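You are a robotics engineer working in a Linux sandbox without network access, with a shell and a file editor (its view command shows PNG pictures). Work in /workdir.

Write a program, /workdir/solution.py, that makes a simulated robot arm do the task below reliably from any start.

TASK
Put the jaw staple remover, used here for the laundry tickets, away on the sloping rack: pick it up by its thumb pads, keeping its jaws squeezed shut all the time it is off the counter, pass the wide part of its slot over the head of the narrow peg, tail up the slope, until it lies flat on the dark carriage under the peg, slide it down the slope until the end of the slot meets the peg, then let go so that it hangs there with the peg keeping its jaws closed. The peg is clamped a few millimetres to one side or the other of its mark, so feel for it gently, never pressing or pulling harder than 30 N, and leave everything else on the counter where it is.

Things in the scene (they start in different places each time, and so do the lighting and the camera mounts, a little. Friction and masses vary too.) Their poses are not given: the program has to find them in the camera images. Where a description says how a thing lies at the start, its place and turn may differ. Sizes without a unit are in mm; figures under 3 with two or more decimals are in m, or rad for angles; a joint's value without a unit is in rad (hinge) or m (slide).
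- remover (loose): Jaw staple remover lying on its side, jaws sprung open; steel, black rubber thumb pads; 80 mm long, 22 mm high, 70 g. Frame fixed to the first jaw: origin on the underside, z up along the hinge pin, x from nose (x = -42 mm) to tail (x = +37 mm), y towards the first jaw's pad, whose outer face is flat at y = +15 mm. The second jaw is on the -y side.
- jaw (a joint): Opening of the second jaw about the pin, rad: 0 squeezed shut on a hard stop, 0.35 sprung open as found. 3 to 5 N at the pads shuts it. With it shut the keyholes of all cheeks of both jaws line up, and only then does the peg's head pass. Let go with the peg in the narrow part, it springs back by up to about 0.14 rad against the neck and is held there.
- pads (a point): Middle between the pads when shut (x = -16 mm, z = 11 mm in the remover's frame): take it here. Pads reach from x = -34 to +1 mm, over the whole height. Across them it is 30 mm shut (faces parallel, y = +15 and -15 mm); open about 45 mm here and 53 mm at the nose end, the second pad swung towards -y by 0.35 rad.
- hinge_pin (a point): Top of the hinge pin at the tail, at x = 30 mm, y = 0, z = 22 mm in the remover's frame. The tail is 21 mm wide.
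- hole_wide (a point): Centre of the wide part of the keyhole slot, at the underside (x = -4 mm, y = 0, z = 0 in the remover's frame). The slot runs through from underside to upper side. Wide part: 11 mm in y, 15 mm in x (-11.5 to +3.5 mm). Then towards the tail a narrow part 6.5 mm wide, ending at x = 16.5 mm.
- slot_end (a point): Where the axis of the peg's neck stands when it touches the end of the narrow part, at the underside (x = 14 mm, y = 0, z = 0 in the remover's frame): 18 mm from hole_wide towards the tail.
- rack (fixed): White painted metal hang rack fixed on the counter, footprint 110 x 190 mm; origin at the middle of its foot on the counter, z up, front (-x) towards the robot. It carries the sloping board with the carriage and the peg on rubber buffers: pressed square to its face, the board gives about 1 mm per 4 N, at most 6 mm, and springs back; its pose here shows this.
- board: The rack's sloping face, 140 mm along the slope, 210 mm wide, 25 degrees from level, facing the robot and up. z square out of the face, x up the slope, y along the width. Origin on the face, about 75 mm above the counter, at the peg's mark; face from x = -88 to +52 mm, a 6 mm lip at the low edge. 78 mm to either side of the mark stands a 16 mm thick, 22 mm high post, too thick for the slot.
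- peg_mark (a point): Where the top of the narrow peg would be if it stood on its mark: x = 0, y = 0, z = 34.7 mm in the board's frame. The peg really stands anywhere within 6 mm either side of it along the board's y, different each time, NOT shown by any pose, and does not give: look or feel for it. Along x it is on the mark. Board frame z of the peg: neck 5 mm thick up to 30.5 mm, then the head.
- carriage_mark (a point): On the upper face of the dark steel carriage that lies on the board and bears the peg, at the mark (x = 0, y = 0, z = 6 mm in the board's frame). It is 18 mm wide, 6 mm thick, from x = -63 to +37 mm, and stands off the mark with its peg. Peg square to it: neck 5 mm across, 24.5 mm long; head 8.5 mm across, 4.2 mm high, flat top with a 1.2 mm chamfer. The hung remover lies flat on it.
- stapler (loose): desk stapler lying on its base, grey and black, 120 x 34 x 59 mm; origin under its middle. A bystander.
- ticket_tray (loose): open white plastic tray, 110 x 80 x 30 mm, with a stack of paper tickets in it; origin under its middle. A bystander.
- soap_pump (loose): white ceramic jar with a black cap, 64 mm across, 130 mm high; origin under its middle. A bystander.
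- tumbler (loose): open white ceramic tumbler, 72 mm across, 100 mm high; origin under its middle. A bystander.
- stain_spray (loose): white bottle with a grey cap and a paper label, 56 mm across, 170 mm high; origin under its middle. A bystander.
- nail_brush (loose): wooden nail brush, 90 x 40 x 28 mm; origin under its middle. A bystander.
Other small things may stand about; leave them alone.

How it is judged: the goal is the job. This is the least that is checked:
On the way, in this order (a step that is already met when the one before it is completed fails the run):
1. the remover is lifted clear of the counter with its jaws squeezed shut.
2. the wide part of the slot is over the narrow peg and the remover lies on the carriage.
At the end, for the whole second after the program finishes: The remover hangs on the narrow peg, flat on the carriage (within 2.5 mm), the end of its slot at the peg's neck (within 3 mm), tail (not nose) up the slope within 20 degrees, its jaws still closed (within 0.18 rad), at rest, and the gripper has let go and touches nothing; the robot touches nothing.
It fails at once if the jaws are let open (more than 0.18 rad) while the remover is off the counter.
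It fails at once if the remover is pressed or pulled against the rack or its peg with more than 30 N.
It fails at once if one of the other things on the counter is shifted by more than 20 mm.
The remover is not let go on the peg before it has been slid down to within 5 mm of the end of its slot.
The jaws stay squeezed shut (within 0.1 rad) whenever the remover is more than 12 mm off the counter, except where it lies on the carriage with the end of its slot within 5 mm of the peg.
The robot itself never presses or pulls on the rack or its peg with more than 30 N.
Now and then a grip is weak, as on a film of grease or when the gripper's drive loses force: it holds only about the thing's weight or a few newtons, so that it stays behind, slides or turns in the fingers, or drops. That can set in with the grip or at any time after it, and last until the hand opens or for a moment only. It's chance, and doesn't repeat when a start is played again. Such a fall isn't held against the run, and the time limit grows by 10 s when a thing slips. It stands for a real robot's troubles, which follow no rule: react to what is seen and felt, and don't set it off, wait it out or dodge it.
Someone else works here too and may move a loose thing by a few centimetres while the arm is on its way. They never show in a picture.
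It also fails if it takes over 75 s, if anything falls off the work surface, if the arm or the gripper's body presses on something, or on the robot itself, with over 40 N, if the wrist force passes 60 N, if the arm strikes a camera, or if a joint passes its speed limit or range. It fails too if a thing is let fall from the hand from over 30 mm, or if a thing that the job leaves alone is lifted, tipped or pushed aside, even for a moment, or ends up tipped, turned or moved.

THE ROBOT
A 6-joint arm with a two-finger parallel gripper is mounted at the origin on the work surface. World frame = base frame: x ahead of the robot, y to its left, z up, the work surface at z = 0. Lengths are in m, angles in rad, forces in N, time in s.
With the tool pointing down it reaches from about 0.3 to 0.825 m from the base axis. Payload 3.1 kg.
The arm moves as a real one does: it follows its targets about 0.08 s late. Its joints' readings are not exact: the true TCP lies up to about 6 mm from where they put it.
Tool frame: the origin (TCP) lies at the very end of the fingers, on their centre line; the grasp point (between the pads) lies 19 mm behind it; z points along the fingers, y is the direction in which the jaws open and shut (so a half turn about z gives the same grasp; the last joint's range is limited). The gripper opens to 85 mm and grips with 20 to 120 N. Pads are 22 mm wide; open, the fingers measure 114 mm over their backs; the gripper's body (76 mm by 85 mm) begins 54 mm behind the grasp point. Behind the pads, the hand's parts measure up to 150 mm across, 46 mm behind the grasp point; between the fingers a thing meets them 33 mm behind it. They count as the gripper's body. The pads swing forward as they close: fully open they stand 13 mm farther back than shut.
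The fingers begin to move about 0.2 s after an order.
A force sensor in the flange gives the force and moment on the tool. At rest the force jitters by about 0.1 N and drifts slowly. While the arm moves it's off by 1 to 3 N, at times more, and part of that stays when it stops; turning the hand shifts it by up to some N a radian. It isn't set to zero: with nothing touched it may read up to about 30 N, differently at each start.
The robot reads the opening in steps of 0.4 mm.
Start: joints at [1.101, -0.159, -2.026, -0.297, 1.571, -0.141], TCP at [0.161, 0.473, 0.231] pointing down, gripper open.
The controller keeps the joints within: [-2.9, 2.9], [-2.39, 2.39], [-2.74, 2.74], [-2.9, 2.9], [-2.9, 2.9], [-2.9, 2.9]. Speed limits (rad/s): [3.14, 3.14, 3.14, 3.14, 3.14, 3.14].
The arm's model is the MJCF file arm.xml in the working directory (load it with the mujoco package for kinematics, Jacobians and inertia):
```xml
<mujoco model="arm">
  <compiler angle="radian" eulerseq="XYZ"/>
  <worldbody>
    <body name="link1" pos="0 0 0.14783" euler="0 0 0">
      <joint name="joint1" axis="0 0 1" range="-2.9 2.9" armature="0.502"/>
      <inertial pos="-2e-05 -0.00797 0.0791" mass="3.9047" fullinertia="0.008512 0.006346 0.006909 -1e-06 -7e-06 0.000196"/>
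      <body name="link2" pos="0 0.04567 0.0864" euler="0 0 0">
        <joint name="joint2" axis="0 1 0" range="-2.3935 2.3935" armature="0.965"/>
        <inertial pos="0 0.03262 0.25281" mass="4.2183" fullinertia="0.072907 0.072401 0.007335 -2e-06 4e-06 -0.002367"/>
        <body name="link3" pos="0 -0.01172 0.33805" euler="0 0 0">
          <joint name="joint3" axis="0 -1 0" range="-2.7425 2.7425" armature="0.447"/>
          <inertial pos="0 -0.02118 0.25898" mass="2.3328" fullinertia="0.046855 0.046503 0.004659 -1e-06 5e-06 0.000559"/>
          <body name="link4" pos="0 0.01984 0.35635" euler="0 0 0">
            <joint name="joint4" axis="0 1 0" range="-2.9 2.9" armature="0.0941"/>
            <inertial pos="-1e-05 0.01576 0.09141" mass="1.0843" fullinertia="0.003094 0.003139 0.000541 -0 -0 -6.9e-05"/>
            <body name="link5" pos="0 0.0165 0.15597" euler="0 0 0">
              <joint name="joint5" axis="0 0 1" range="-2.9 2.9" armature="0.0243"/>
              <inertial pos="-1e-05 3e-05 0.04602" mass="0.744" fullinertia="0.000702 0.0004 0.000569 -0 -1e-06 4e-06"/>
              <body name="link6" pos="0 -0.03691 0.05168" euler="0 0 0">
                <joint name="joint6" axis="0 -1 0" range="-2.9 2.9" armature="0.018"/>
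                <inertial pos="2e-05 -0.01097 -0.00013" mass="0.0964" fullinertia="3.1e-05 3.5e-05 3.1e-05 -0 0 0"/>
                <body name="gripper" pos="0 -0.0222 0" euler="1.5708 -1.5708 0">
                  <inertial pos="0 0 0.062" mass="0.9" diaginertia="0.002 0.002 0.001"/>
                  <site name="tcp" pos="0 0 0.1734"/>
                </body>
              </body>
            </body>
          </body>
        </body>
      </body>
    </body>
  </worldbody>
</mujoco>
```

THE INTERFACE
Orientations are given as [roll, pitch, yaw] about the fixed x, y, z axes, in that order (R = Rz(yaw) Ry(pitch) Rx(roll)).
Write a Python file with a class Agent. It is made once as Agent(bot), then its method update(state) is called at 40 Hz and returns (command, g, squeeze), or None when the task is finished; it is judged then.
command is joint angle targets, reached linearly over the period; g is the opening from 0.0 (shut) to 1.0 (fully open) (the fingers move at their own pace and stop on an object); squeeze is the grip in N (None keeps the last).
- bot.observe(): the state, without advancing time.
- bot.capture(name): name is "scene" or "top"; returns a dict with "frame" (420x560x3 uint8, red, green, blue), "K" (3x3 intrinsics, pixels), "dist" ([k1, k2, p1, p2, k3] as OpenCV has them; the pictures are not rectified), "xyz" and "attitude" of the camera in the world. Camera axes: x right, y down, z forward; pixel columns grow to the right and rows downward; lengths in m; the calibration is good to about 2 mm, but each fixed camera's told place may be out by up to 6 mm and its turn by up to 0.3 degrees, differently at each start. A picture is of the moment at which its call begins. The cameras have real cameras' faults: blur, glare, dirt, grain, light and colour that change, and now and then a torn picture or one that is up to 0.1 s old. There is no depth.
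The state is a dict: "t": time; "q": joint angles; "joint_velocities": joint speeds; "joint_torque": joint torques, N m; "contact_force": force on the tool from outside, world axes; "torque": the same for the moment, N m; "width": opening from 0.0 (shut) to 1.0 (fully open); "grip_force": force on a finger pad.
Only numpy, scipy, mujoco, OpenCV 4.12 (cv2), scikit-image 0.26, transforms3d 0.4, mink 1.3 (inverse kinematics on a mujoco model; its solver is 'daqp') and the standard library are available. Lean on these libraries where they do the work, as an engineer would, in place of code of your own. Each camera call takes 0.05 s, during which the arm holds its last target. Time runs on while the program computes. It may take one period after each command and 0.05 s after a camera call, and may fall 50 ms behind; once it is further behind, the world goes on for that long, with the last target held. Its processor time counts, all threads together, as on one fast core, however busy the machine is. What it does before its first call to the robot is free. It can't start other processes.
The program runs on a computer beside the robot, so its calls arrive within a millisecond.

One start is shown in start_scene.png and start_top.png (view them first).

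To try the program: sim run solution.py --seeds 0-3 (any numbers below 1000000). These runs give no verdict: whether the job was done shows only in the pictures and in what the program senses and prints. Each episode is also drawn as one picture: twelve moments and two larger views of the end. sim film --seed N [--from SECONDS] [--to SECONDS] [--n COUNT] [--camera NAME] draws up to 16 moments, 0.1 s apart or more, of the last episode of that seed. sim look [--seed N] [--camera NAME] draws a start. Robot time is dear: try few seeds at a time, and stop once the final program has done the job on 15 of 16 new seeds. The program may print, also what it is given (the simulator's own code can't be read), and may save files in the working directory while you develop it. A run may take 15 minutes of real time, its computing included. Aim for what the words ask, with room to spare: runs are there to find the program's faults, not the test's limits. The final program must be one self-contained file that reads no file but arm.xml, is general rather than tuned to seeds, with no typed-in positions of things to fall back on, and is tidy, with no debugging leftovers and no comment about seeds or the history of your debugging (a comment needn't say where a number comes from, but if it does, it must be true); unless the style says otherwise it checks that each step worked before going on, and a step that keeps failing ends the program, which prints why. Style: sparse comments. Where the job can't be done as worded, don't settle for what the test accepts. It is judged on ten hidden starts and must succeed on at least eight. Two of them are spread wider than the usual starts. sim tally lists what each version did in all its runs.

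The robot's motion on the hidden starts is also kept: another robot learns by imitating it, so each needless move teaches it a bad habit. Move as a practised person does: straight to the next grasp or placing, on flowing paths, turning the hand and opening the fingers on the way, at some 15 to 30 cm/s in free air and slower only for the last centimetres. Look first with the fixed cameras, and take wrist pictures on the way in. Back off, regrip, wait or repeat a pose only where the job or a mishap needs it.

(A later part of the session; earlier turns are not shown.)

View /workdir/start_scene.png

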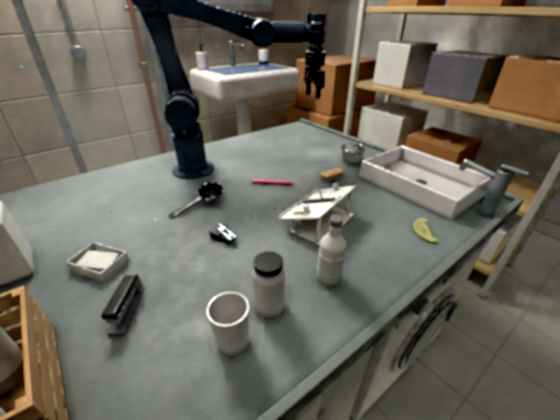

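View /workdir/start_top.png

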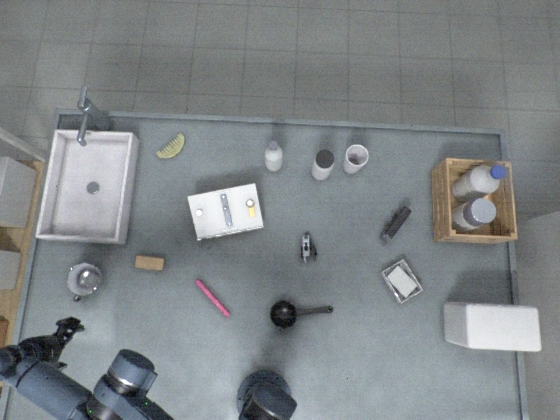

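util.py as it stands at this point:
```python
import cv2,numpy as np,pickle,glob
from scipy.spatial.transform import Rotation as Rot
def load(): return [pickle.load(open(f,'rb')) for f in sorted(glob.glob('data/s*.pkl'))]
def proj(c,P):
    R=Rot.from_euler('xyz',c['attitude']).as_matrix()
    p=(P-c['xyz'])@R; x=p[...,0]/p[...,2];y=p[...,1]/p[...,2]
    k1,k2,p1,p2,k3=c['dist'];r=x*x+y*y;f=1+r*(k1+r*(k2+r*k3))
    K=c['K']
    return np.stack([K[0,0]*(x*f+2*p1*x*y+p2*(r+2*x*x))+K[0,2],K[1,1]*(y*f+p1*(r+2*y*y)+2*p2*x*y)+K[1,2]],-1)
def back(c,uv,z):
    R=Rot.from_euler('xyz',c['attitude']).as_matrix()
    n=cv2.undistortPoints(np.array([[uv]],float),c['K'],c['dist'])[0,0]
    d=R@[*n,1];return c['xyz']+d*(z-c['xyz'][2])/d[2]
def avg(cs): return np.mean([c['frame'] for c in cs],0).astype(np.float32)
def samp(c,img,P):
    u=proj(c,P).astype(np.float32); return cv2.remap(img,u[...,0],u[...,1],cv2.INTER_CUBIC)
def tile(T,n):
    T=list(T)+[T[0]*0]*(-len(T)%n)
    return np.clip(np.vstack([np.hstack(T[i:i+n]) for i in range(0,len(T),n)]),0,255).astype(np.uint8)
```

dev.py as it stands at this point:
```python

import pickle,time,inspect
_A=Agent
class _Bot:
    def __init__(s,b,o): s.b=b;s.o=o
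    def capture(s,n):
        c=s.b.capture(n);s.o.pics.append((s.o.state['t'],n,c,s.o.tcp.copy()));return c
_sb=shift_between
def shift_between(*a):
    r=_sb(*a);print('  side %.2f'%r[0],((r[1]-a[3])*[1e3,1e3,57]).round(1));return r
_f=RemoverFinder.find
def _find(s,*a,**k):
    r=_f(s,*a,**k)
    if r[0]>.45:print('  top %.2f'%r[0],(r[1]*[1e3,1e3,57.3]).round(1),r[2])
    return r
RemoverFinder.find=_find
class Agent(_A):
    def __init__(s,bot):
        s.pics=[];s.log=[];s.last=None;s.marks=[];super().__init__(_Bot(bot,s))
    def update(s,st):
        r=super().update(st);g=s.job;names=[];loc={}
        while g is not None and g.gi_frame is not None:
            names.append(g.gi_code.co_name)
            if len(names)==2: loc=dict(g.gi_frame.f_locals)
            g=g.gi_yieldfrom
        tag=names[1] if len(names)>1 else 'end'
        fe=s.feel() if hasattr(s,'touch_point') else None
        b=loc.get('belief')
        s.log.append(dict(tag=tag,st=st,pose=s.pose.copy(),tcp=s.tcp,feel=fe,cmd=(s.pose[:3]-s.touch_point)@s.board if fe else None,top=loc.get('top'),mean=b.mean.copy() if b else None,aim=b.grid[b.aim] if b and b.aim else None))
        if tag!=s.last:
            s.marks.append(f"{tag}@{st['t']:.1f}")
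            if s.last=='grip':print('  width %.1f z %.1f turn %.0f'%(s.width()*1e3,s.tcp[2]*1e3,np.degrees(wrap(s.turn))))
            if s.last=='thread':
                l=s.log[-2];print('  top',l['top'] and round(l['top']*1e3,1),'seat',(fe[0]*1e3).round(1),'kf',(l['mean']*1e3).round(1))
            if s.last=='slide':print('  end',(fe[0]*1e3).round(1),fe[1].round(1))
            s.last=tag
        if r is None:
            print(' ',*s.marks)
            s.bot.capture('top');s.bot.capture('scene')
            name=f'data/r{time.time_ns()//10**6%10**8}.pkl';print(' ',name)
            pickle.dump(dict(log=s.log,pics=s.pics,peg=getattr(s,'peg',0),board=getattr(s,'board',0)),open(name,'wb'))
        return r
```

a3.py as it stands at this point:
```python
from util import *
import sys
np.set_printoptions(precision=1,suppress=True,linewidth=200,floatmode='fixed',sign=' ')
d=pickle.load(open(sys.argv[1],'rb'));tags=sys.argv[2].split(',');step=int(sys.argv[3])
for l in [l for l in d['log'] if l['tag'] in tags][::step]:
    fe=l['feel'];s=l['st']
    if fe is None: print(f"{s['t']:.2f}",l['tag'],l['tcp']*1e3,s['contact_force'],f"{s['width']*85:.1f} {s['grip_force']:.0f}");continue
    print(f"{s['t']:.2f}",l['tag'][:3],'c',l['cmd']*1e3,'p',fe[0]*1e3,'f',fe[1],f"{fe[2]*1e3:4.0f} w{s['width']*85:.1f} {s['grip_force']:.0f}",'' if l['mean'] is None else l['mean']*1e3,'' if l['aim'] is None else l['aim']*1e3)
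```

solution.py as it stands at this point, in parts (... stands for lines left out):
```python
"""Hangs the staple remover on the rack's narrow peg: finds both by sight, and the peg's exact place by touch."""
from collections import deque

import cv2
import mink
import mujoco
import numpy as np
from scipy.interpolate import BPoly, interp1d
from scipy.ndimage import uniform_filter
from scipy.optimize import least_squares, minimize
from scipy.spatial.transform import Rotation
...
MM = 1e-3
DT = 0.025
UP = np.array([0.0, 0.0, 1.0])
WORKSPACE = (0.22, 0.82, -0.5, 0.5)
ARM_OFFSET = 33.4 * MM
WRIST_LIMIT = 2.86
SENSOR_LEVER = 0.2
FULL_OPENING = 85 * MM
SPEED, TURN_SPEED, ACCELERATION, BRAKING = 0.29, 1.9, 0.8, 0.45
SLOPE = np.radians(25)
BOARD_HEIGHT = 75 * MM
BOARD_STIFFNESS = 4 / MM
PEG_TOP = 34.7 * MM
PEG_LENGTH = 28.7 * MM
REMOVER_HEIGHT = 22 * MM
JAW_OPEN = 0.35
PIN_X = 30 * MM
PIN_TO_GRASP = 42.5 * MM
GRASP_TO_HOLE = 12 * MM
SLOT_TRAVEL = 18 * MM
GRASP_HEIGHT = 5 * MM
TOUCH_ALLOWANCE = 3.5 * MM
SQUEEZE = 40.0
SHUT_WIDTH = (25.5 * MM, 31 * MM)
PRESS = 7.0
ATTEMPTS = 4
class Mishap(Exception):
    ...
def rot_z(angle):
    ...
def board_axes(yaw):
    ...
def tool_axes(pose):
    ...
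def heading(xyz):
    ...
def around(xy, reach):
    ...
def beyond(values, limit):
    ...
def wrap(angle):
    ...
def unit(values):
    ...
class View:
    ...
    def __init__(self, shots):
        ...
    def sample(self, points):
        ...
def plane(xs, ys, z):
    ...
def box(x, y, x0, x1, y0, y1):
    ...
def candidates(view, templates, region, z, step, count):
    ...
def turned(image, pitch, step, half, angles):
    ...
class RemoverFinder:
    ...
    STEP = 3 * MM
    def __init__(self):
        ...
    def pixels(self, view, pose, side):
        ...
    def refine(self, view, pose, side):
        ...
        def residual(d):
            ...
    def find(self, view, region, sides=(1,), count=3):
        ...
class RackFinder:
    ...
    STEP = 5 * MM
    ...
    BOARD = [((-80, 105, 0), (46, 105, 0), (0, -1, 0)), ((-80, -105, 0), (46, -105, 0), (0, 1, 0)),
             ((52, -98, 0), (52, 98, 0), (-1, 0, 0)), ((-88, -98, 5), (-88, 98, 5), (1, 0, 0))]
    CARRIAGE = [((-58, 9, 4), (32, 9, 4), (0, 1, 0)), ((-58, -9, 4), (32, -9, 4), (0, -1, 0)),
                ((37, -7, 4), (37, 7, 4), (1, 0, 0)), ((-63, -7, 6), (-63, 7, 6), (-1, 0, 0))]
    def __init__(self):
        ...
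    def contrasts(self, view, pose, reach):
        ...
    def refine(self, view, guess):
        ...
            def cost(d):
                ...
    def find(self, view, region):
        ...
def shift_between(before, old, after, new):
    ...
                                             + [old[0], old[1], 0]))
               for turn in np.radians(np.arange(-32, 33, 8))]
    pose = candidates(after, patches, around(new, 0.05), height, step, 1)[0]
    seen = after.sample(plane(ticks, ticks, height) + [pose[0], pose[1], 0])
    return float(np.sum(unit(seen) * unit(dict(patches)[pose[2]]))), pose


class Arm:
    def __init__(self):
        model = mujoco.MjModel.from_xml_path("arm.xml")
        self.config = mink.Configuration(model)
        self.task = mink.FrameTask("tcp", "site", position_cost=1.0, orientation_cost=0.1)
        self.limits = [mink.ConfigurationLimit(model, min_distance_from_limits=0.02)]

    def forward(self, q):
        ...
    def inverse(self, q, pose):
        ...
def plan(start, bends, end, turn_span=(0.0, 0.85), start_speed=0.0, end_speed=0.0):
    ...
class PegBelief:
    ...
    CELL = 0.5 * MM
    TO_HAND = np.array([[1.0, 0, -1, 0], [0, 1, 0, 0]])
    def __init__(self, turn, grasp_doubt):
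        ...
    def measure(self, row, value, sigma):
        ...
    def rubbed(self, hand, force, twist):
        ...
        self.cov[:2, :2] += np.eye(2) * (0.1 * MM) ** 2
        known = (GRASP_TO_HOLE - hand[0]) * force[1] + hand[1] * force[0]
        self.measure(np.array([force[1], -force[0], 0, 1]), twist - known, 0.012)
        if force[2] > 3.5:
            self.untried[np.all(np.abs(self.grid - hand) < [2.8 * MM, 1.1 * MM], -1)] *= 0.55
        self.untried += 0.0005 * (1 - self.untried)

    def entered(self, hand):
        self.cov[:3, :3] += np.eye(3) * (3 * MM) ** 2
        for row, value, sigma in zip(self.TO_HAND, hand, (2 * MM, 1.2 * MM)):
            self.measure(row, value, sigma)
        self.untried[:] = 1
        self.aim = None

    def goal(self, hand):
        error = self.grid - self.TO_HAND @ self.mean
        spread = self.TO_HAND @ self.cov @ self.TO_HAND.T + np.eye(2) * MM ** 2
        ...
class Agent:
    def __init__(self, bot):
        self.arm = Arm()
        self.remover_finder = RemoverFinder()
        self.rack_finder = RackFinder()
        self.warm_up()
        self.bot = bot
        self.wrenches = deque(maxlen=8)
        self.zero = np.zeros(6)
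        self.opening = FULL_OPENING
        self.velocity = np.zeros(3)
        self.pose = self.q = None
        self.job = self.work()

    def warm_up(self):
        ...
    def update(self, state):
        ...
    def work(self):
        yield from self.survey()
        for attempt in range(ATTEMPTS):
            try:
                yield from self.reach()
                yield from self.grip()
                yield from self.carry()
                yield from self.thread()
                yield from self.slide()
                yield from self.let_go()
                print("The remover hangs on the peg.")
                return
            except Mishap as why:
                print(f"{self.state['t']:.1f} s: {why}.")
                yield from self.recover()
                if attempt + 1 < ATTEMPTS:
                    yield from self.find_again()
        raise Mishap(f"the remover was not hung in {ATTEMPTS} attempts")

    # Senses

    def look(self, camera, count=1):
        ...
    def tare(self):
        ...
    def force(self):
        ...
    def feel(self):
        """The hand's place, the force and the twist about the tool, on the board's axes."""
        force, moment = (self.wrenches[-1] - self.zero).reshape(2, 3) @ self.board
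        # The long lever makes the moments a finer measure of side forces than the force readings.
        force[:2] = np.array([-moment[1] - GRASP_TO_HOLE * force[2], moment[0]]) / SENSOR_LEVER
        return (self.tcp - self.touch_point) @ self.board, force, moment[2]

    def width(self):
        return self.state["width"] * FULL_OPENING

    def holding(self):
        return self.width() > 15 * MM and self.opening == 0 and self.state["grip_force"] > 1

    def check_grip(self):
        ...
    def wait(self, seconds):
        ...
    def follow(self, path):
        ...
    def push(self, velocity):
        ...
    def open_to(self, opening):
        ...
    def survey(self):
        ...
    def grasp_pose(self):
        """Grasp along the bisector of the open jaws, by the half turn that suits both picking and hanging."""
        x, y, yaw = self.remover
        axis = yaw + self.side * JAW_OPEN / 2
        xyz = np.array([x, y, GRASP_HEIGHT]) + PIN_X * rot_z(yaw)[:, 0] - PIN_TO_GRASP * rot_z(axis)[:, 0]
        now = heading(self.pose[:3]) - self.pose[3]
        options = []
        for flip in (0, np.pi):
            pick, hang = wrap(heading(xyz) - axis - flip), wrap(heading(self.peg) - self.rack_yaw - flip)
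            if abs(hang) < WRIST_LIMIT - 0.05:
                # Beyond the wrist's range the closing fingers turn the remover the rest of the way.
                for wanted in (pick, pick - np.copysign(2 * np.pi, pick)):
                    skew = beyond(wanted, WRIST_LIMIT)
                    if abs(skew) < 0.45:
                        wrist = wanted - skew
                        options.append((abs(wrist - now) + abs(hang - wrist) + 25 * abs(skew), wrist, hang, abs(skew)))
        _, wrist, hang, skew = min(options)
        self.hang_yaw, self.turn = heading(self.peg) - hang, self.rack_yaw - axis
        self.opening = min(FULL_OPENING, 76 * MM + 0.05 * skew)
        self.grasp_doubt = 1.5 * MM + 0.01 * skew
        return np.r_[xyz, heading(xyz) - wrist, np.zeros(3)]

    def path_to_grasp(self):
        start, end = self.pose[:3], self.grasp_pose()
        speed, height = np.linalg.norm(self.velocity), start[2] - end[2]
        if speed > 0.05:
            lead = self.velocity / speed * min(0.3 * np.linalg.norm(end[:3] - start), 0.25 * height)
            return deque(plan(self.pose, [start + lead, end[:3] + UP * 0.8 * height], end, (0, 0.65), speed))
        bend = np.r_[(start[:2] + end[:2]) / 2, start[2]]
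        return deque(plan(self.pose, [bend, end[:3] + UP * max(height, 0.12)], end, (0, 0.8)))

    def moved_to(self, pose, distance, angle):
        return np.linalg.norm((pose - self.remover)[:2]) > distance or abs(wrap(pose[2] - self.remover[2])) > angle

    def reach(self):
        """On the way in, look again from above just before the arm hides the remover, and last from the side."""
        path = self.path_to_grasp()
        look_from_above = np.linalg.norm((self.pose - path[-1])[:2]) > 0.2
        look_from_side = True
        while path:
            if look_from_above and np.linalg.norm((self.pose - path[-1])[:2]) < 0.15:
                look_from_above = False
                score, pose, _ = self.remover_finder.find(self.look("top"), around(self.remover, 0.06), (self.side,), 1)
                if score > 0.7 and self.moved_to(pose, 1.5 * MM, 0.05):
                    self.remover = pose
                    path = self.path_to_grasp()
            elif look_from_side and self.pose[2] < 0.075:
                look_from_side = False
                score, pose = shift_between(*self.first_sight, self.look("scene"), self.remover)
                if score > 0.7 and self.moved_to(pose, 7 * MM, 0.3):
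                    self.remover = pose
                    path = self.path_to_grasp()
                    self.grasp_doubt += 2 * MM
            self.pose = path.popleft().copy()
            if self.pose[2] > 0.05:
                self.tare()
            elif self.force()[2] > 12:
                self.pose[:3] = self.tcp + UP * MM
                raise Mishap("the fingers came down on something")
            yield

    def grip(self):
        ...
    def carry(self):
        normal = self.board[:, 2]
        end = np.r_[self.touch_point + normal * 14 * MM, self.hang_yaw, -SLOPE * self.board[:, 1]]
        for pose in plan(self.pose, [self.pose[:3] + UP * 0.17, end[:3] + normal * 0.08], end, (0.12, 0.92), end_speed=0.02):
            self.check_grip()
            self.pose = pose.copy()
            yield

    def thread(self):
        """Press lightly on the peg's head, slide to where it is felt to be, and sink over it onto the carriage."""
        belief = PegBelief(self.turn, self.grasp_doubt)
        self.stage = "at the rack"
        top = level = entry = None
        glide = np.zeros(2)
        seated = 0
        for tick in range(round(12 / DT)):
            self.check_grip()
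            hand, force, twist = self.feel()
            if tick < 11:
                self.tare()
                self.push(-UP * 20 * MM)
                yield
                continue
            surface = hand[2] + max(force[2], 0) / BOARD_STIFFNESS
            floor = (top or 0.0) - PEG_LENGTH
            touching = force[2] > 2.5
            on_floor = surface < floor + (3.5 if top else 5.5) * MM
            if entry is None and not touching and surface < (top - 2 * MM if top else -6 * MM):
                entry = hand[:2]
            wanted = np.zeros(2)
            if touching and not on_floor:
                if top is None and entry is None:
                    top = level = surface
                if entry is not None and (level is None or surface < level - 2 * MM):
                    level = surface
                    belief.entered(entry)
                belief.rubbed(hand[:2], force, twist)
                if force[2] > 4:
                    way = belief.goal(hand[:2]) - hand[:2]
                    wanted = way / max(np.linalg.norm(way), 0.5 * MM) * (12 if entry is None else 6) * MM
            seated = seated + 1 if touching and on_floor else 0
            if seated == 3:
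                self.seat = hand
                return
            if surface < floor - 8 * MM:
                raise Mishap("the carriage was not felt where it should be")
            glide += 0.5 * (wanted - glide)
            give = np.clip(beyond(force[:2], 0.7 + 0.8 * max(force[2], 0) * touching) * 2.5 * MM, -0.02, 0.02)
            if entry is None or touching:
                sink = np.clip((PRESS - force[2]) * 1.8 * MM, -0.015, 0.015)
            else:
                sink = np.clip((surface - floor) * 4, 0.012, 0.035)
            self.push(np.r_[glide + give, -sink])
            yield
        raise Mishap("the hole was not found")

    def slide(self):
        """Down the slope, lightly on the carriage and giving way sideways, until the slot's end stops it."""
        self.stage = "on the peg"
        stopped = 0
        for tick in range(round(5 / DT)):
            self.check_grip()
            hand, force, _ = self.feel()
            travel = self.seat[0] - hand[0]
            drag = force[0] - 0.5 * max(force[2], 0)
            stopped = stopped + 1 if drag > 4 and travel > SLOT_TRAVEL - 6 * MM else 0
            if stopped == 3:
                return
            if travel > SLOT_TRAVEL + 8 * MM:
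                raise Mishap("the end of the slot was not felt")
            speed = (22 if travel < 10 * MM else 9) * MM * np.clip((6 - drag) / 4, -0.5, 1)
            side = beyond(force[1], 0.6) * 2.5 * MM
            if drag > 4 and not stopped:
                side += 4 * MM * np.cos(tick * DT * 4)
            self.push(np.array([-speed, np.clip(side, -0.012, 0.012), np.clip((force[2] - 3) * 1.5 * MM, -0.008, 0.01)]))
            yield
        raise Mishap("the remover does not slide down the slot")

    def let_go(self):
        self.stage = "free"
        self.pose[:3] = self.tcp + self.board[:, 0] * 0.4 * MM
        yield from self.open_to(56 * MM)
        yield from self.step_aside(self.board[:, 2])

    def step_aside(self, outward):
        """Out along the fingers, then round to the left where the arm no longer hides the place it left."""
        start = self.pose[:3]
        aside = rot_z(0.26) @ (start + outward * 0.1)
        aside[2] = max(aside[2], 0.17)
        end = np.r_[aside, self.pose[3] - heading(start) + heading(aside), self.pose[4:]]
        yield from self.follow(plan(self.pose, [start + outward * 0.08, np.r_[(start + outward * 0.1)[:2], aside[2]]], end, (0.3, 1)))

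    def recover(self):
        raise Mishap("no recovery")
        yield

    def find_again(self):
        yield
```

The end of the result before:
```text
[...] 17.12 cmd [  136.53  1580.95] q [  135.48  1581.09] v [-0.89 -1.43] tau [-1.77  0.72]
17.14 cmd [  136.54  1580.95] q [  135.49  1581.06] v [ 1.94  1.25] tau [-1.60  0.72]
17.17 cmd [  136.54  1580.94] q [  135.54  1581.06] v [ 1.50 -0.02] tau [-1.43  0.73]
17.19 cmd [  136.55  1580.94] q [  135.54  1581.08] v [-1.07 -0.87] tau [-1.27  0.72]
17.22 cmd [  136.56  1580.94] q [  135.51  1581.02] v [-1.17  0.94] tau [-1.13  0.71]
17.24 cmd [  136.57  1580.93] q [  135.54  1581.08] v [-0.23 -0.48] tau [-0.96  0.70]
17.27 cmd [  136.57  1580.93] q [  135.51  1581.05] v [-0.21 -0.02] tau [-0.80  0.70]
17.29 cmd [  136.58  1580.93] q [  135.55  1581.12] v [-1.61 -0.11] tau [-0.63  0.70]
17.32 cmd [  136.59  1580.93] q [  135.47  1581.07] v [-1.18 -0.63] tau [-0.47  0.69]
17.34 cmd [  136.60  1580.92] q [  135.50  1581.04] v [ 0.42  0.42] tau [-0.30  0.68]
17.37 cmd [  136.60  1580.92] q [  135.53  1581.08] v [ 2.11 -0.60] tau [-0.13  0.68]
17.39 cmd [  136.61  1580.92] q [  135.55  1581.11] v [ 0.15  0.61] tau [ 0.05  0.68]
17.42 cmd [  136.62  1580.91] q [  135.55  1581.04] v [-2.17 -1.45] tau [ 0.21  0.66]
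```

```bash
cd /workdir; cat > v4.py <<'E'
from util import *
T=[]
for f in sorted(glob.glob('data/e*.pkl')):
    d=pickle.load(open(f,'rb'));peg=d['info']['peg']
    for cam in(2,3):
      for p in d['pics'][-2:]:
        c=p[cam];u=proj(c,peg+[0,0,.01]).astype(int)
        T.append(cv2.resize(c['frame'][u[1]-32:u[1]+32,u[0]-32:u[0]+32,::-1],None,fx=7,fy=7,interpolation=cv2.INTER_CUBIC))
cv2.imwrite('z.png',tile(T,4))
E
python v4.py
```

View /workdir/z.png

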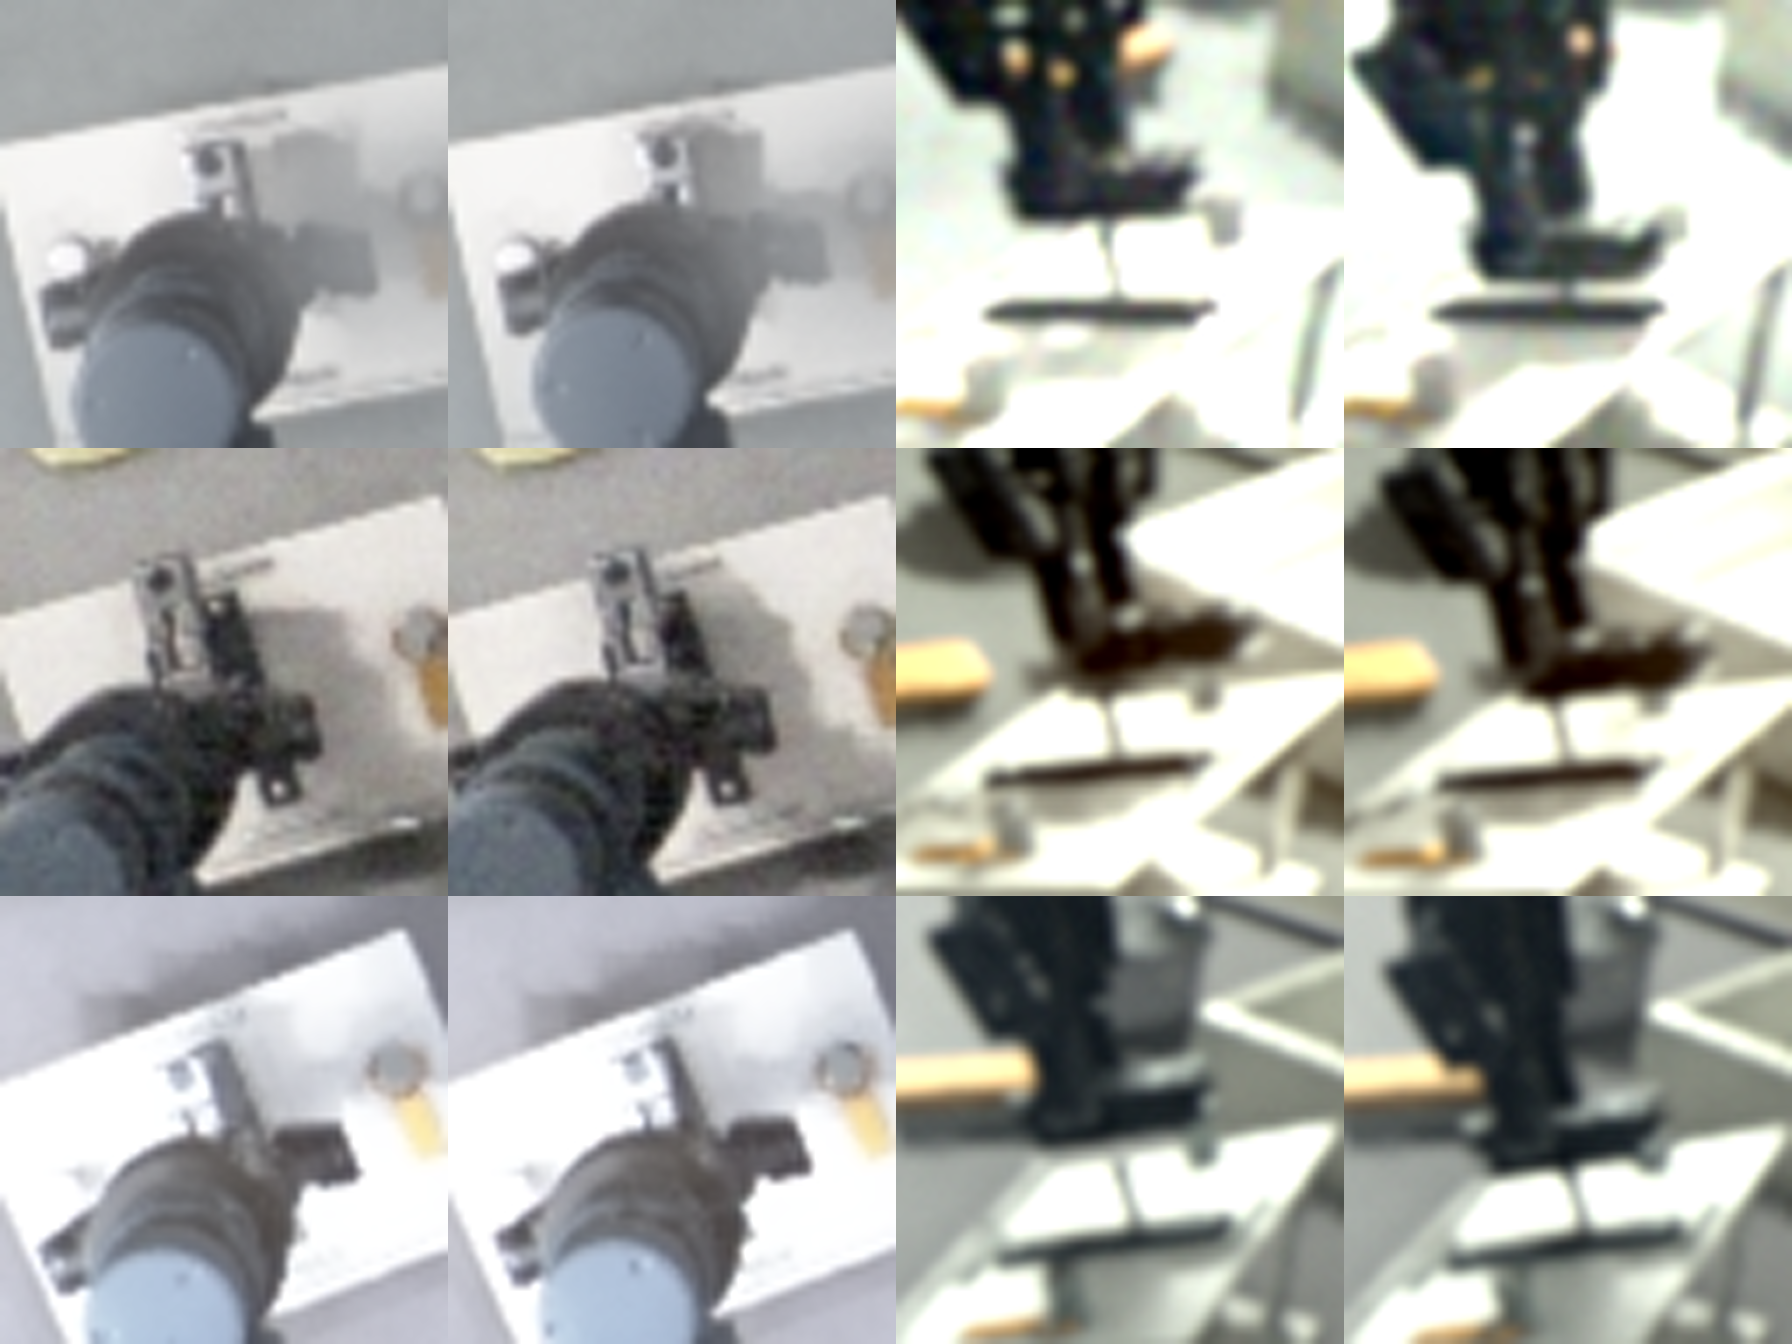

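```bash
cd /workdir; cat > p1b.py <<'E'


class TailFinder:
    """Finds the hinge pin and the end of the slot, which stay in view from above while the hand is at the rack."""

    STEP = 0.5 * MM
    REACH = 32

    def __init__(self):
        x, y = np.meshgrid(np.arange(-5, 46, 0.5), np.arange(-15, 15.1, 0.5))
        look = -np.float32(np.hypot(x - 30, y) < 5) - np.float32(0.7) * box(x, y, -9, 16.5, -3.25, 3.25)
        look = cv2.GaussianBlur(look, (0, 0), 3.2)
        self.templates = {}
        for slot_hidden, nearest in ((False, 8), (True, 19)):
            rows, cols = np.abs(y[:, 0]) <= 8.5, (x[0] >= nearest) & (x[0] <= 36)
            self.templates[slot_hidden] = look[np.ix_(rows, cols)], np.array([nearest, -8.5]) * MM

    def find(self, view, origin, axes, slot_hidden=False):
        """Score, and how far the remover lies along its own x and y from the given origin."""
        template, corner = self.templates[slot_hidden]
        xs, ys = (start + np.arange(-self.REACH, size + self.REACH) * self.STEP
                  for start, size in zip(corner, template.shape[::-1]))
        image = view.sample(plane(xs, ys, REMOVER_HEIGHT) @ axes.T + origin)
        _, score, _, place = cv2.minMaxLoc(cv2.matchTemplate(image, template, cv2.TM_CCOEFF_NORMED))
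        return score, (np.array(place) - self.REACH) * self.STEP
E
cat p1.py p1b.py p2.py > solution.py; cat > t2.py <<'E'
from util import *
from solution import *
tf=TailFinder()
for f in sorted(glob.glob('data/e*.pkl')):
    d=pickle.load(open(f,'rb'));peg=d['info']['peg'];B=d['info']['B']
    for p in d['pics'][-2:]:
        l=[l for l in d['log'] if l[1]['t']>=p[0]][0];o=l[3][0]+B@[.016,0,-.0085]
        print([tf.find(View([p[2]]),o,B,h) for h in(False,True)])
for f in sorted(glob.glob('data/r*.pkl'))[1:]:
    d=pickle.load(open(f,'rb'));B=d['board']
    print([tf.find(View([d['pics'][k][2]]),d['peg']+B@[-.014,0,-.0287],B,h) for h in(False,True) for k in (-2,0)])
E
python t2.py
```

```text
[(0.7943544983863831, array([ 0.0025, -0.0005])), (0.8883278965950012, array([ 0.0015, -0.001 ]))]
[(0.7802208065986633, array([ 0.0025, -0.0005])), (0.8807454109191895, array([ 0.0015, -0.001 ]))]
[(0.42249590158462524, array([ 0.0075, -0.0005])), (0.5405437350273132, array([ 0.0075, -0.0015]))]
[(0.5035725831985474, array([ 0.0065, -0.001 ])), (0.6009242534637451, array([ 0.007 , -0.0015]))]
[(0.7147971391677856, array([0.0005, 0.007 ])), (0.8477787971496582, array([0.0005, 0.006 ]))]
[(0.7450398206710815, array([0.001, 0.007])), (0.843551754951477, array([0.0025, 0.0055]))]
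[(0.6838885545730591, array([-0.0005,  0.    ])), (0.47990500926971436, array([-0.008,  0.   ])), (0.8583962917327881, array([-0.0005, -0.0005])), (0.4800875186920166, array([-0.008 , -0.0005]))]
[(0.6784860491752625, array([-0.0025,  0.    ])), (0.4859841763973236, array([ 0.0085, -0.0045])), (0.9484550952911377, array([-0.0015,  0.    ])), (0.4948267638683319, array([-0.009 , -0.0055]))]
[(0.7429171800613403, array([-0.003,  0.001])), (0.4944118559360504, array([-0.0075, -0.0045])), (0.9294024705886841, array([-0.0025,  0.0005])), (0.5064831376075745, array([-0.0085, -0.0035]))]
```

```bash
cd /workdir; python - <<'E'
s=open('p2.py').read()
def rep(a,b):
    global s
    assert a in s,a
    s=s.replace(a,b)
rep('''        self.rack_finder = RackFinder()
''','''        self.rack_finder = RackFinder()
        self.tail_finder = TailFinder()
''')
rep('''    def entered(self, hand):
        self.cov[:3, :3] += np.eye(3) * (3 * MM) ** 2
        for row, value, sigma in zip(self.TO_HAND, hand, (2 * MM, 1.2 * MM)):
            self.measure(row, value, sigma)
''','''    def placed(self, hand, sigmas):
        for row, value, sigma in zip(self.TO_HAND, hand, sigmas):
            self.measure(row, value, sigma)

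    def entered(self, hand):
        self.cov[:3, :3] += np.eye(3) * (3 * MM) ** 2
        self.placed(hand, (2 * MM, 1.2 * MM))
''')
rep('''        self.opening = min(FULL_OPENING, 76 * MM + 0.05 * skew)
''','')
rep('''                if score > 0.7 and self.moved_to(pose, 1.5 * MM, 0.05):''','''                if score > 0.7 and apart(pose, self.remover, 1.5 * MM, 0.05):''')
rep('''                if score > 0.7 and self.moved_to(pose, 7 * MM, 0.3):''','''                if score > 0.7 and all(apart(pose, known, 6 * MM, 0.3) for known in (self.remover, self.first_sight[1])):''')
rep('''    def moved_to(self, pose, distance, angle):
        return np.linalg.norm((pose - self.remover)[:2]) > distance or abs(wrap(pose[2] - self.remover[2])) > angle

''','')
rep('''class Arm:''','''def apart(a, b, distance, angle):
    return np.linalg.norm((a - b)[:2]) > distance or abs(wrap(a[2] - b[2])) > angle


class Arm:''')
rep('''            elif self.force()[2] > 12:''','''            elif self.force()[2] > 9 or self.state["grip_force"] > 2:''')
rep('''        bend = np.r_[(start[:2] + end[:2]) / 2, start[2]]
        return deque(plan(self.pose, [bend, end[:3] + UP * max(height, 0.12)], end, (0, 0.8)))''',
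'''        bends = [np.r_[(start[:2] + end[:2]) / 2, start[2]], end[:3] + UP * height, end[:3] + UP * 0.6 * height]
        return deque(plan(self.pose, bends, end, (0, 0.8)))''')
rep('''            return deque(plan(self.pose, [start + lead, end[:3] + UP * 0.8 * height], end, (0, 0.65), speed))''',
'''            bends = [start + lead, end[:3] + UP * 0.8 * height, end[:3] + UP * 0.55 * height]
            return deque(plan(self.pose, bends, end, (0, 0.65), speed))''')
rep("end[:3] + normal * 0.08], end, (0.12, 0.92), end_speed=0.02)","end[:3] + normal * 0.08], end, (0.12, 0.92), end_speed=0.025)")
rep("normal * 14 * MM, self.hang_yaw","normal * 18 * MM, self.hang_yaw")
s=s[:s.index('    def thread(self):')]+'''    def thread(self):
        """Sink over the peg onto the carriage; wherever a cheek lands on the head, feel for its hole."""
        self.stage = "at the rack"
        self.deadline = self.state["t"] + 12
        belief = PegBelief(self.turn, self.grasp_doubt)
        centre = yield from self.line_up(belief)
        top = None
        while True:
            floor = (top or 0.0) - PEG_LENGTH
            level = yield from self.sink(centre, floor, top is None)
            if level < floor + (3.5 if top else 5.5) * MM:
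                self.seat, self.centre_line = self.feel()[0], centre[1]
                return
            if top is None and level > -6.5 * MM:
                top = level
            elif level < (top or 0.0) - 5 * MM:
                belief.entered(centre)
            centre = yield from self.search(belief, level)

    def line_up(self, belief):
        for _ in range(7):
            self.push(-UP * 25 * MM)
            yield
        self.tare()
        hand = self.feel()[0]
        score, offset = self.tail_seen(hand)
        if score < 0.68:
            return np.zeros(2)
        belief.placed(-offset, (1.5 * MM, 1.2 * MM))
        self.pose[:3] -= self.board[:, :2] @ offset * 0.5
        return -offset

    def sink(self, centre, floor, from_above):
        """Go down at centre, moving it away from any wall that is felt. Returns the height of what stops it."""
        borne = 0
        for tick in count():
            hand, force, _ = self.feel_at_work()
            side = np.linalg.norm(force[:2])
            borne = borne + 1 if force[2] > 2 + 0.5 * side else 0
            if borne == 2 or force[2] > PRESS:
                return hand[2] + force[2] / BOARD_STIFFNESS
            if hand[2] < floor - 8 * MM:
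                raise Mishap("the carriage was not felt where it should be")
            wall = np.sign(force[:2]) * (np.abs(force[:2]) > [1.0, 0.5]) * (np.abs(force[:2]) > 0.8 * force[2])
            clear = hand[:2] + wall * [2 * MM, 1 * MM] + 0.2 * MM * force[:2]
            centre[:] = np.where(wall * (clear - centre) > 0, clear, centre)
            steer = 4 * beyond(centre - hand[:2], 0.3 * MM) + np.abs(wall) * force[:2] * [3 * MM, 8 * MM]
            speed = min(0.03, 0.012 + 3 * max(hand[2] - floor - 3 * MM, 0))
            if not from_above:
                speed = min(speed, 0.006 + 0.07 * tick * DT)
            elif hand[2] > -4 * MM:
                speed = 0.017
            self.push(np.r_[np.clip(steer, -0.03, 0.03), -speed * np.clip(1.4 - side / 1.5, 0.15, 1)])
            yield

    def search(self, belief, level):
        """Slide on the peg's head, pressing lightly, until the head drops into the hole. Returns where."""
        way = np.zeros(2)
        while True:
            hand, force, twist = self.feel_at_work()
            surface = hand[2] + max(force[2], 0) / BOARD_STIFFNESS
            if surface < level - 1.2 * MM:
                centre = hand[:2] + way * [1.5 * MM, 0.3 * MM]
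                self.pose[:3] = self.touch_point + self.board @ np.r_[centre, hand[2] - MM]
                return centre
            level += 0.03 * (surface - level)
            glide = np.zeros(2)
            if force[2] > 3:
                belief.rubbed(hand[:2], force, twist)
                way = belief.goal(hand[:2]) - hand[:2]
                way /= max(np.linalg.norm(way), 0.5 * MM)
                # The joints' friction and play swallow some millimetres: hurry until the slide is resisted.
                slack = np.clip(1 + force[:2] * np.sign(way) / (0.3 * force[2] * np.abs(way) + 0.1), 0, 1)
                glide = way * (8 * MM + slack * [8 * MM, 20 * MM])
            give = beyond(force[:2], 1 + 0.8 * max(force[2], 0)) * 4 * MM
            self.push(np.r_[glide + np.clip(give, -0.03, 0.03), np.clip((force[2] - PRESS) * 1.8 * MM, -0.012, 0.02)])
            yield

    def slide(self):
        self.stage = "on the peg"
        self.deadline = self.state["t"] + 8
        start = self.seat[0]
        for _ in range(3):
            felt = yield from self.pull_down(start)
            score, offset = self.tail_seen()
            if np.abs(offset).max() < (6 if felt else 3.5) * MM if score > 0.68 else felt:
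                return
            if score < 0.68 or offset[0] < 0 or abs(offset[1]) > 4 * MM:
                break
            start = self.feel()[0][0] + SLOT_TRAVEL - offset[0]
        raise Mishap("the slot's end did not meet the peg")

    def pull_down(self, start):
        """Down the slope, lightly on the carriage and giving way sideways. True if the slot's end stops it."""
        stopped = blocked = 0
        while True:
            hand, force, _ = self.feel_at_work()
            travel = start - hand[0]
            drag = force[0] - 0.5 * max(force[2], 0)
            stopped = stopped + 1 if drag > 3.5 and travel > SLOT_TRAVEL - 5 * MM else 0
            if stopped == 3 or travel > SLOT_TRAVEL + 8 * MM:
                return stopped == 3
            blocked = blocked + 1 if drag > 2 and not stopped else 0
            speed = (18 if travel < 12 * MM else 10) * MM * np.clip((6 - drag) / 4, -0.5, 1)
            side = beyond(force[1], 0.3) * 8 * MM
            if travel < 3 * MM:
                side = 3 * beyond(self.centre_line - hand[1], 0.3 * MM)
            elif blocked > 20:
                side += 15 * MM * np.cos((blocked - 20) * DT * 2)
            self.push(np.array([-speed, np.clip(side, -0.02, 0.02), np.clip((force[2] - 3) * 2 * MM, -0.008, 0.012)]))
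            yield

    def let_go(self):
        self.stage = "free"
        self.pose[:3] += self.board[:, 0] * MM
        yield from self.open_to(56 * MM)
        end = self.pose.copy()
        end[:3] += self.board[:, 2] * 0.07
        yield from self.follow(plan(self.pose, [], end))
        if not self.hangs():
            raise Mishap("the remover is not seen on the peg")

    # Recovery

    def recover(self):
        if self.stage != "free" and self.holding():
            if self.stage != "carrying":
                yield from self.withdraw()
            if self.holding():
                yield from self.put_back()
        self.stage = "free"
        yield from self.open_to(max(self.opening, 56 * MM))
        yield from self.step_aside()

    def withdraw(self):
        """Back to the wide part of the slot and off the peg, giving way to whatever is felt."""
        for _ in range(round(6 / DT)):
            hand, force, _ = self.feel()
            if hand[2] > 18 * MM or not self.holding():
                return
            back = self.seat[0] - hand[0] if self.stage == "on the peg" else 0.0
            wanted = np.array([np.clip(4 * back, -0.02, 0.02), 0, 0.035 if abs(back) < 2 * MM else 0])
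            self.push(np.clip(wanted + beyond(force, np.array([1.5, 0.5, 2])) * 6 * MM, -0.035, 0.035))
            yield
        raise Mishap("the remover is caught on the peg")

    def put_back(self):
        end = self.picked_at + np.r_[UP * 25 * MM, np.zeros(4)]
        height = max(self.pose[2] - end[2], 0.02)
        bends = [self.pose[:3] + UP * 0.3 * height, end[:3] + UP * 1.3 * height]
        self.tare()
        for self.pose in plan(self.pose, bends, end, (0.05, 0.8), end_speed=0.025):
            if self.force()[2] > 10 or not self.holding():
                break
            yield
        for _ in range(round(5 / DT)):
            if self.tcp[2] < self.picked_at[2] + MM or self.force()[2] > 16 or not self.holding():
                return
            self.pose[2] -= np.clip((19 - self.force()[2]) * 1.4 * MM, 0, 0.025) * DT
            yield

    def step_aside(self):
        """Out along the fingers, then round to the left, where the arm no longer hides the place it left."""
        start = self.pose[:3]
        out = start - tool_axes(self.pose)[:, 2] * np.clip(0.17 - start[2], 0.01, 0.12)
        aside = rot_z(0.35) @ np.r_[out[:2], max(out[2], 0.17)]
        end = np.r_[aside, self.pose[3] - heading(start) + heading(aside), np.zeros(3)]
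        path = plan(self.pose, [out, np.r_[out[:2], aside[2]]], end, (0.3, 1))
        yield from self.follow(path[:len(path) // 2])
        self.opening = FULL_OPENING
        yield from self.follow(path[len(path) // 2:])

    def find_again(self):
        for last in (False, True):
            score, self.remover, self.side = self.remover_finder.find(self.look("top", 3), WORKSPACE, (1, -1))
            if score > 0.69:
                self.first_sight = self.look("scene"), self.remover
                return
            if not last:
                yield from self.step_aside()
        raise Mishap("the remover is not seen lying flat on the counter")
'''
rep('''    def width(self):''','''    def feel_at_work(self):
        self.check_grip()
        if self.state["t"] > self.deadline:
            raise Mishap("the remover does not go over the peg and down its slot")
        return self.feel()

    def tail_seen(self, hand=None):
        """Score and offset of the remover from its nominal place in the hand, or else from its place when hung."""
        if hand is None:
            origin = np.array([GRASP_TO_HOLE + 4 * MM - SLOT_TRAVEL - GRASP_TO_HOLE, 0, -PEG_LENGTH])
        else:
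            origin = hand + [4 * MM, 0, 0]
        return self.tail_finder.find(self.look("top"), self.peg + self.board @ origin, self.board, True)

    def hangs(self):
        for _ in range(3):
            score, offset = self.tail_seen()
            if score > 0.6 and np.abs(offset).max() < 6 * MM:
                return True
        return False

    def width(self):''')
rep('''                yield from self.let_go()
                print("The remover hangs on the peg.")
                return
''','''                yield from self.let_go()
                break
''')
rep('''                yield from self.recover()
                if attempt + 1 < ATTEMPTS:
                    yield from self.find_again()
        raise Mishap(f"the remover was not hung in {ATTEMPTS} attempts")
''','''            yield from self.recover()
            if self.hangs():
                break
            if attempt + 1 == ATTEMPTS:
                raise Mishap(f"the remover was not hung in {ATTEMPTS} attempts")
            yield from self.find_again()
        print("The remover hangs on the peg.")
''')
open('p2.py','w').write(s)
s=open('p1.py').read()
rep("from collections import deque\n","from collections import deque\nfrom itertools import count\n")
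open('p1.py','w').write(s)
s=open('dev.py').read()
rep("            if len(names)==2: loc=dict(g.gi_frame.f_locals)","            loc.update(g.gi_frame.f_locals)")
rep("dict(tag=tag,","dict(tag=tag,sub=names[-1] if names else '',centre=loc['centre'].copy() if 'centre' in loc else None,")
rep("        if tag!=s.last:","        if names and names[-1]=='search' and s.log[-2]['sub']!='search': s.marks.append('(S%.0f)'%(fe[0][2]*1e3))\n        if tag!=s.last:")
rep("class Agent(_A):","""_t=TailFinder.find
def _tf(s,*a):
    r=_t(s,*a);print('  tail %.2f'%r[0],r[1]*1e3);return r
TailFinder.find=_tf
class Agent(_A):""")
rep("'kf',(l['mean']*1e3).round(1))","'centre',l['centre'] is not None and (l['centre']*1e3).round(1))")
open('dev.py','w').write(s)
s=open('a3.py').read()
rep("l['tag'][:3],'c'","l['sub'][:4],'c'")
rep("'' if l['mean'] is None else l['mean']*1e3","'' if l['centre'] is None else l['centre']*1e3")
open('a3.py','w').write(s)
E
cat > b.sh <<'E'
cat p1.py p1b.py p2.py > solution.py; cat solution.py dev.py > d.py; sim run d.py --seeds $1 | grep -v -e drawn -e printed: | sed 's/peaks (forces.*limit)//'
E
sh b.sh 1-6
```

```text
seed 1: ran (13.92 s, 0.27 s of it while the program computed)
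  : {'wrist_N': 11.5, 'joint_speed': 0.32}
      top 0.85 [ 493.8 -157.3   32.8] 1
      top 0.86 [ 493.7 -157.4   32.7] 1
      side 0.96 [0. 0. 0.]
      width 27.4 z 6.6 turn -23
      tail 0.88 [2.5 7. ]
      top -3.2 seat [ -0.8 -10.9 -32.6] centre [-1.3 -8.7]
      tail 0.75 [-1.5 -1. ]
      end [-18.4  -7.4 -32.8] [ 7.9 -0.2  3.6]
      tail 0.79 [-1.  -0.5]
    The remover hangs on the peg.
      reach@0.0 grip@4.1 carry@4.7 thread@7.1 (S-4) slide@10.2 let_go@11.3 end@12.5
      data/r23311098.pkl
seed 2: ran (13.8 s, 0.17 s of it while the program computed)
  : {'wrist_N': 10.47, 'joint_speed': 0.29}; upsets: ['remover was moved 19 mm at 2.6 s']
      top 0.83 [559.8  22.8 292.9] 1
      top 0.84 [559.7  23.1 293.2] 1
      side 0.96 [ 17.5 -10.    0. ]
      width 27.8 z 7.1 turn 68
      tail 0.94 [ 4. -3.]
      top None seat [ -5.7   0.5 -28.7] centre [-6.6 -0.1]
      tail 0.89 [-2.5 -1. ]
      end [-23.8   2.3 -27.5] [ 6.4 -2.8 -0.9]
      tail 0.92 [-2. -2.]
    The remover hangs on the peg.
      reach@0.0 grip@3.6 carry@4.3 thread@6.1 (S-10) slide@9.0 let_go@11.2 end@12.3
      data/r23316164.pkl
seed 3: ran (12.93 s, 0.16 s of it while the program computed)
  : {'wrist_N': 9.19, 'joint_speed': 0.35}; upsets: ['remover was moved 25 mm at 2.1 s']
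      top 0.86 [502.1 -76.1  23.5] 1
      top 0.85 [489.6 -54.5  23.1] 1
      side 0.99 [0. 0. 0.]
      width 27.4 z 6.2 turn -28
      tail 0.95 [ 2. -1.]
      top None seat [ -1.6   3.6 -31.5] centre [-2.   3.1]
      tail 0.90 [-3.5  0.5]
      end [-22.8   1.9 -30.2] [ 3.7  0.3 -1.3]
      tail 0.93 [-3.  1.]
    The remover hangs on the peg.
      reach@0.0 grip@3.6 carry@4.3 thread@6.2 slide@8.9 let_go@10.3 end@11.5
      data/r23309972.pkl
seed 4: ran (13.63 s, 0.56 s of it while the program computed)
  : {'wrist_N': 12.49, 'joint_speed': 0.33}
      top 0.91 [ 502.9 -132.8   -2.6] 1
      top 0.90 [ 502.9 -132.8   -2.8] 1
      side 0.92 [0. 0. 0.]
      width 27.0 z 6.6 turn 14
      tail 0.89 [4.  0.5]
      top None seat [ -3.6  -0.3 -34.1] centre [-4.  -0.5]
      tail 0.90 [ 0.  -0.5]
      end [-22.8   0.1 -33.9] [ 7.  -0.4  3. ]
      tail 0.87 [0. 0.]
    The remover hangs on the peg.
      reach@0.0 grip@4.2 carry@4.9 thread@7.0 slide@9.8 let_go@11.0 end@12.2
      data/r23313875.pkl
seed 5: ran (12.95 s, 0.07 s of it while the program computed)
  : {'wrist_N': 13.75, 'joint_speed': 0.33}
      top 0.89 [ 505.5 -136.5  337.3] 1
      top 0.87 [ 505.7 -136.6  337. ] 1
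      side 0.99 [0. 0. 0.]
      width 27.0 z 6.6 turn 28
      tail 0.93 [ 1. -1.]
      top None seat [ -0.7   1.8 -32.2] centre [-1.  1.]
      tail 0.93 [-1.  -0.5]
      end [-20.5   0.7 -32.3] [ 7.4 -0.2  3.2]
      tail 0.88 [-1.  0.]
    The remover hangs on the peg.
      reach@0.0 grip@3.7 carry@4.4 thread@6.4 slide@9.1 let_go@10.3 end@11.5
      data/r23340637.pkl
seed 6: ran (13.4 s, 0.05 s of it while the program computed)
  : {'wrist_N': 9.56, 'joint_speed': 0.25}
      top 0.91 [ 556.2 -148.6  339.8] 1
      top 0.91 [ 556.2 -148.6  339.4] 1
      side 0.93 [0. 0. 0.]
      width 27.0 z 6.5 turn 36
      tail 0.92 [0. 1.]
      top None seat [  0.6  -0.8 -33.6] centre [-0. -1.]
      tail 0.85 [0.5 0. ]
      end [-18.2  -0.3 -32.2] [ 4.7  1.6 -0.5]
      tail 0.90 [0.5 2.5]
    The remover hangs on the peg.
      reach@0.0 grip@3.8 carry@4.5 thread@6.7 slide@9.5 let_go@10.8 end@11.9
      data/r23341430.pkl
6 run
```

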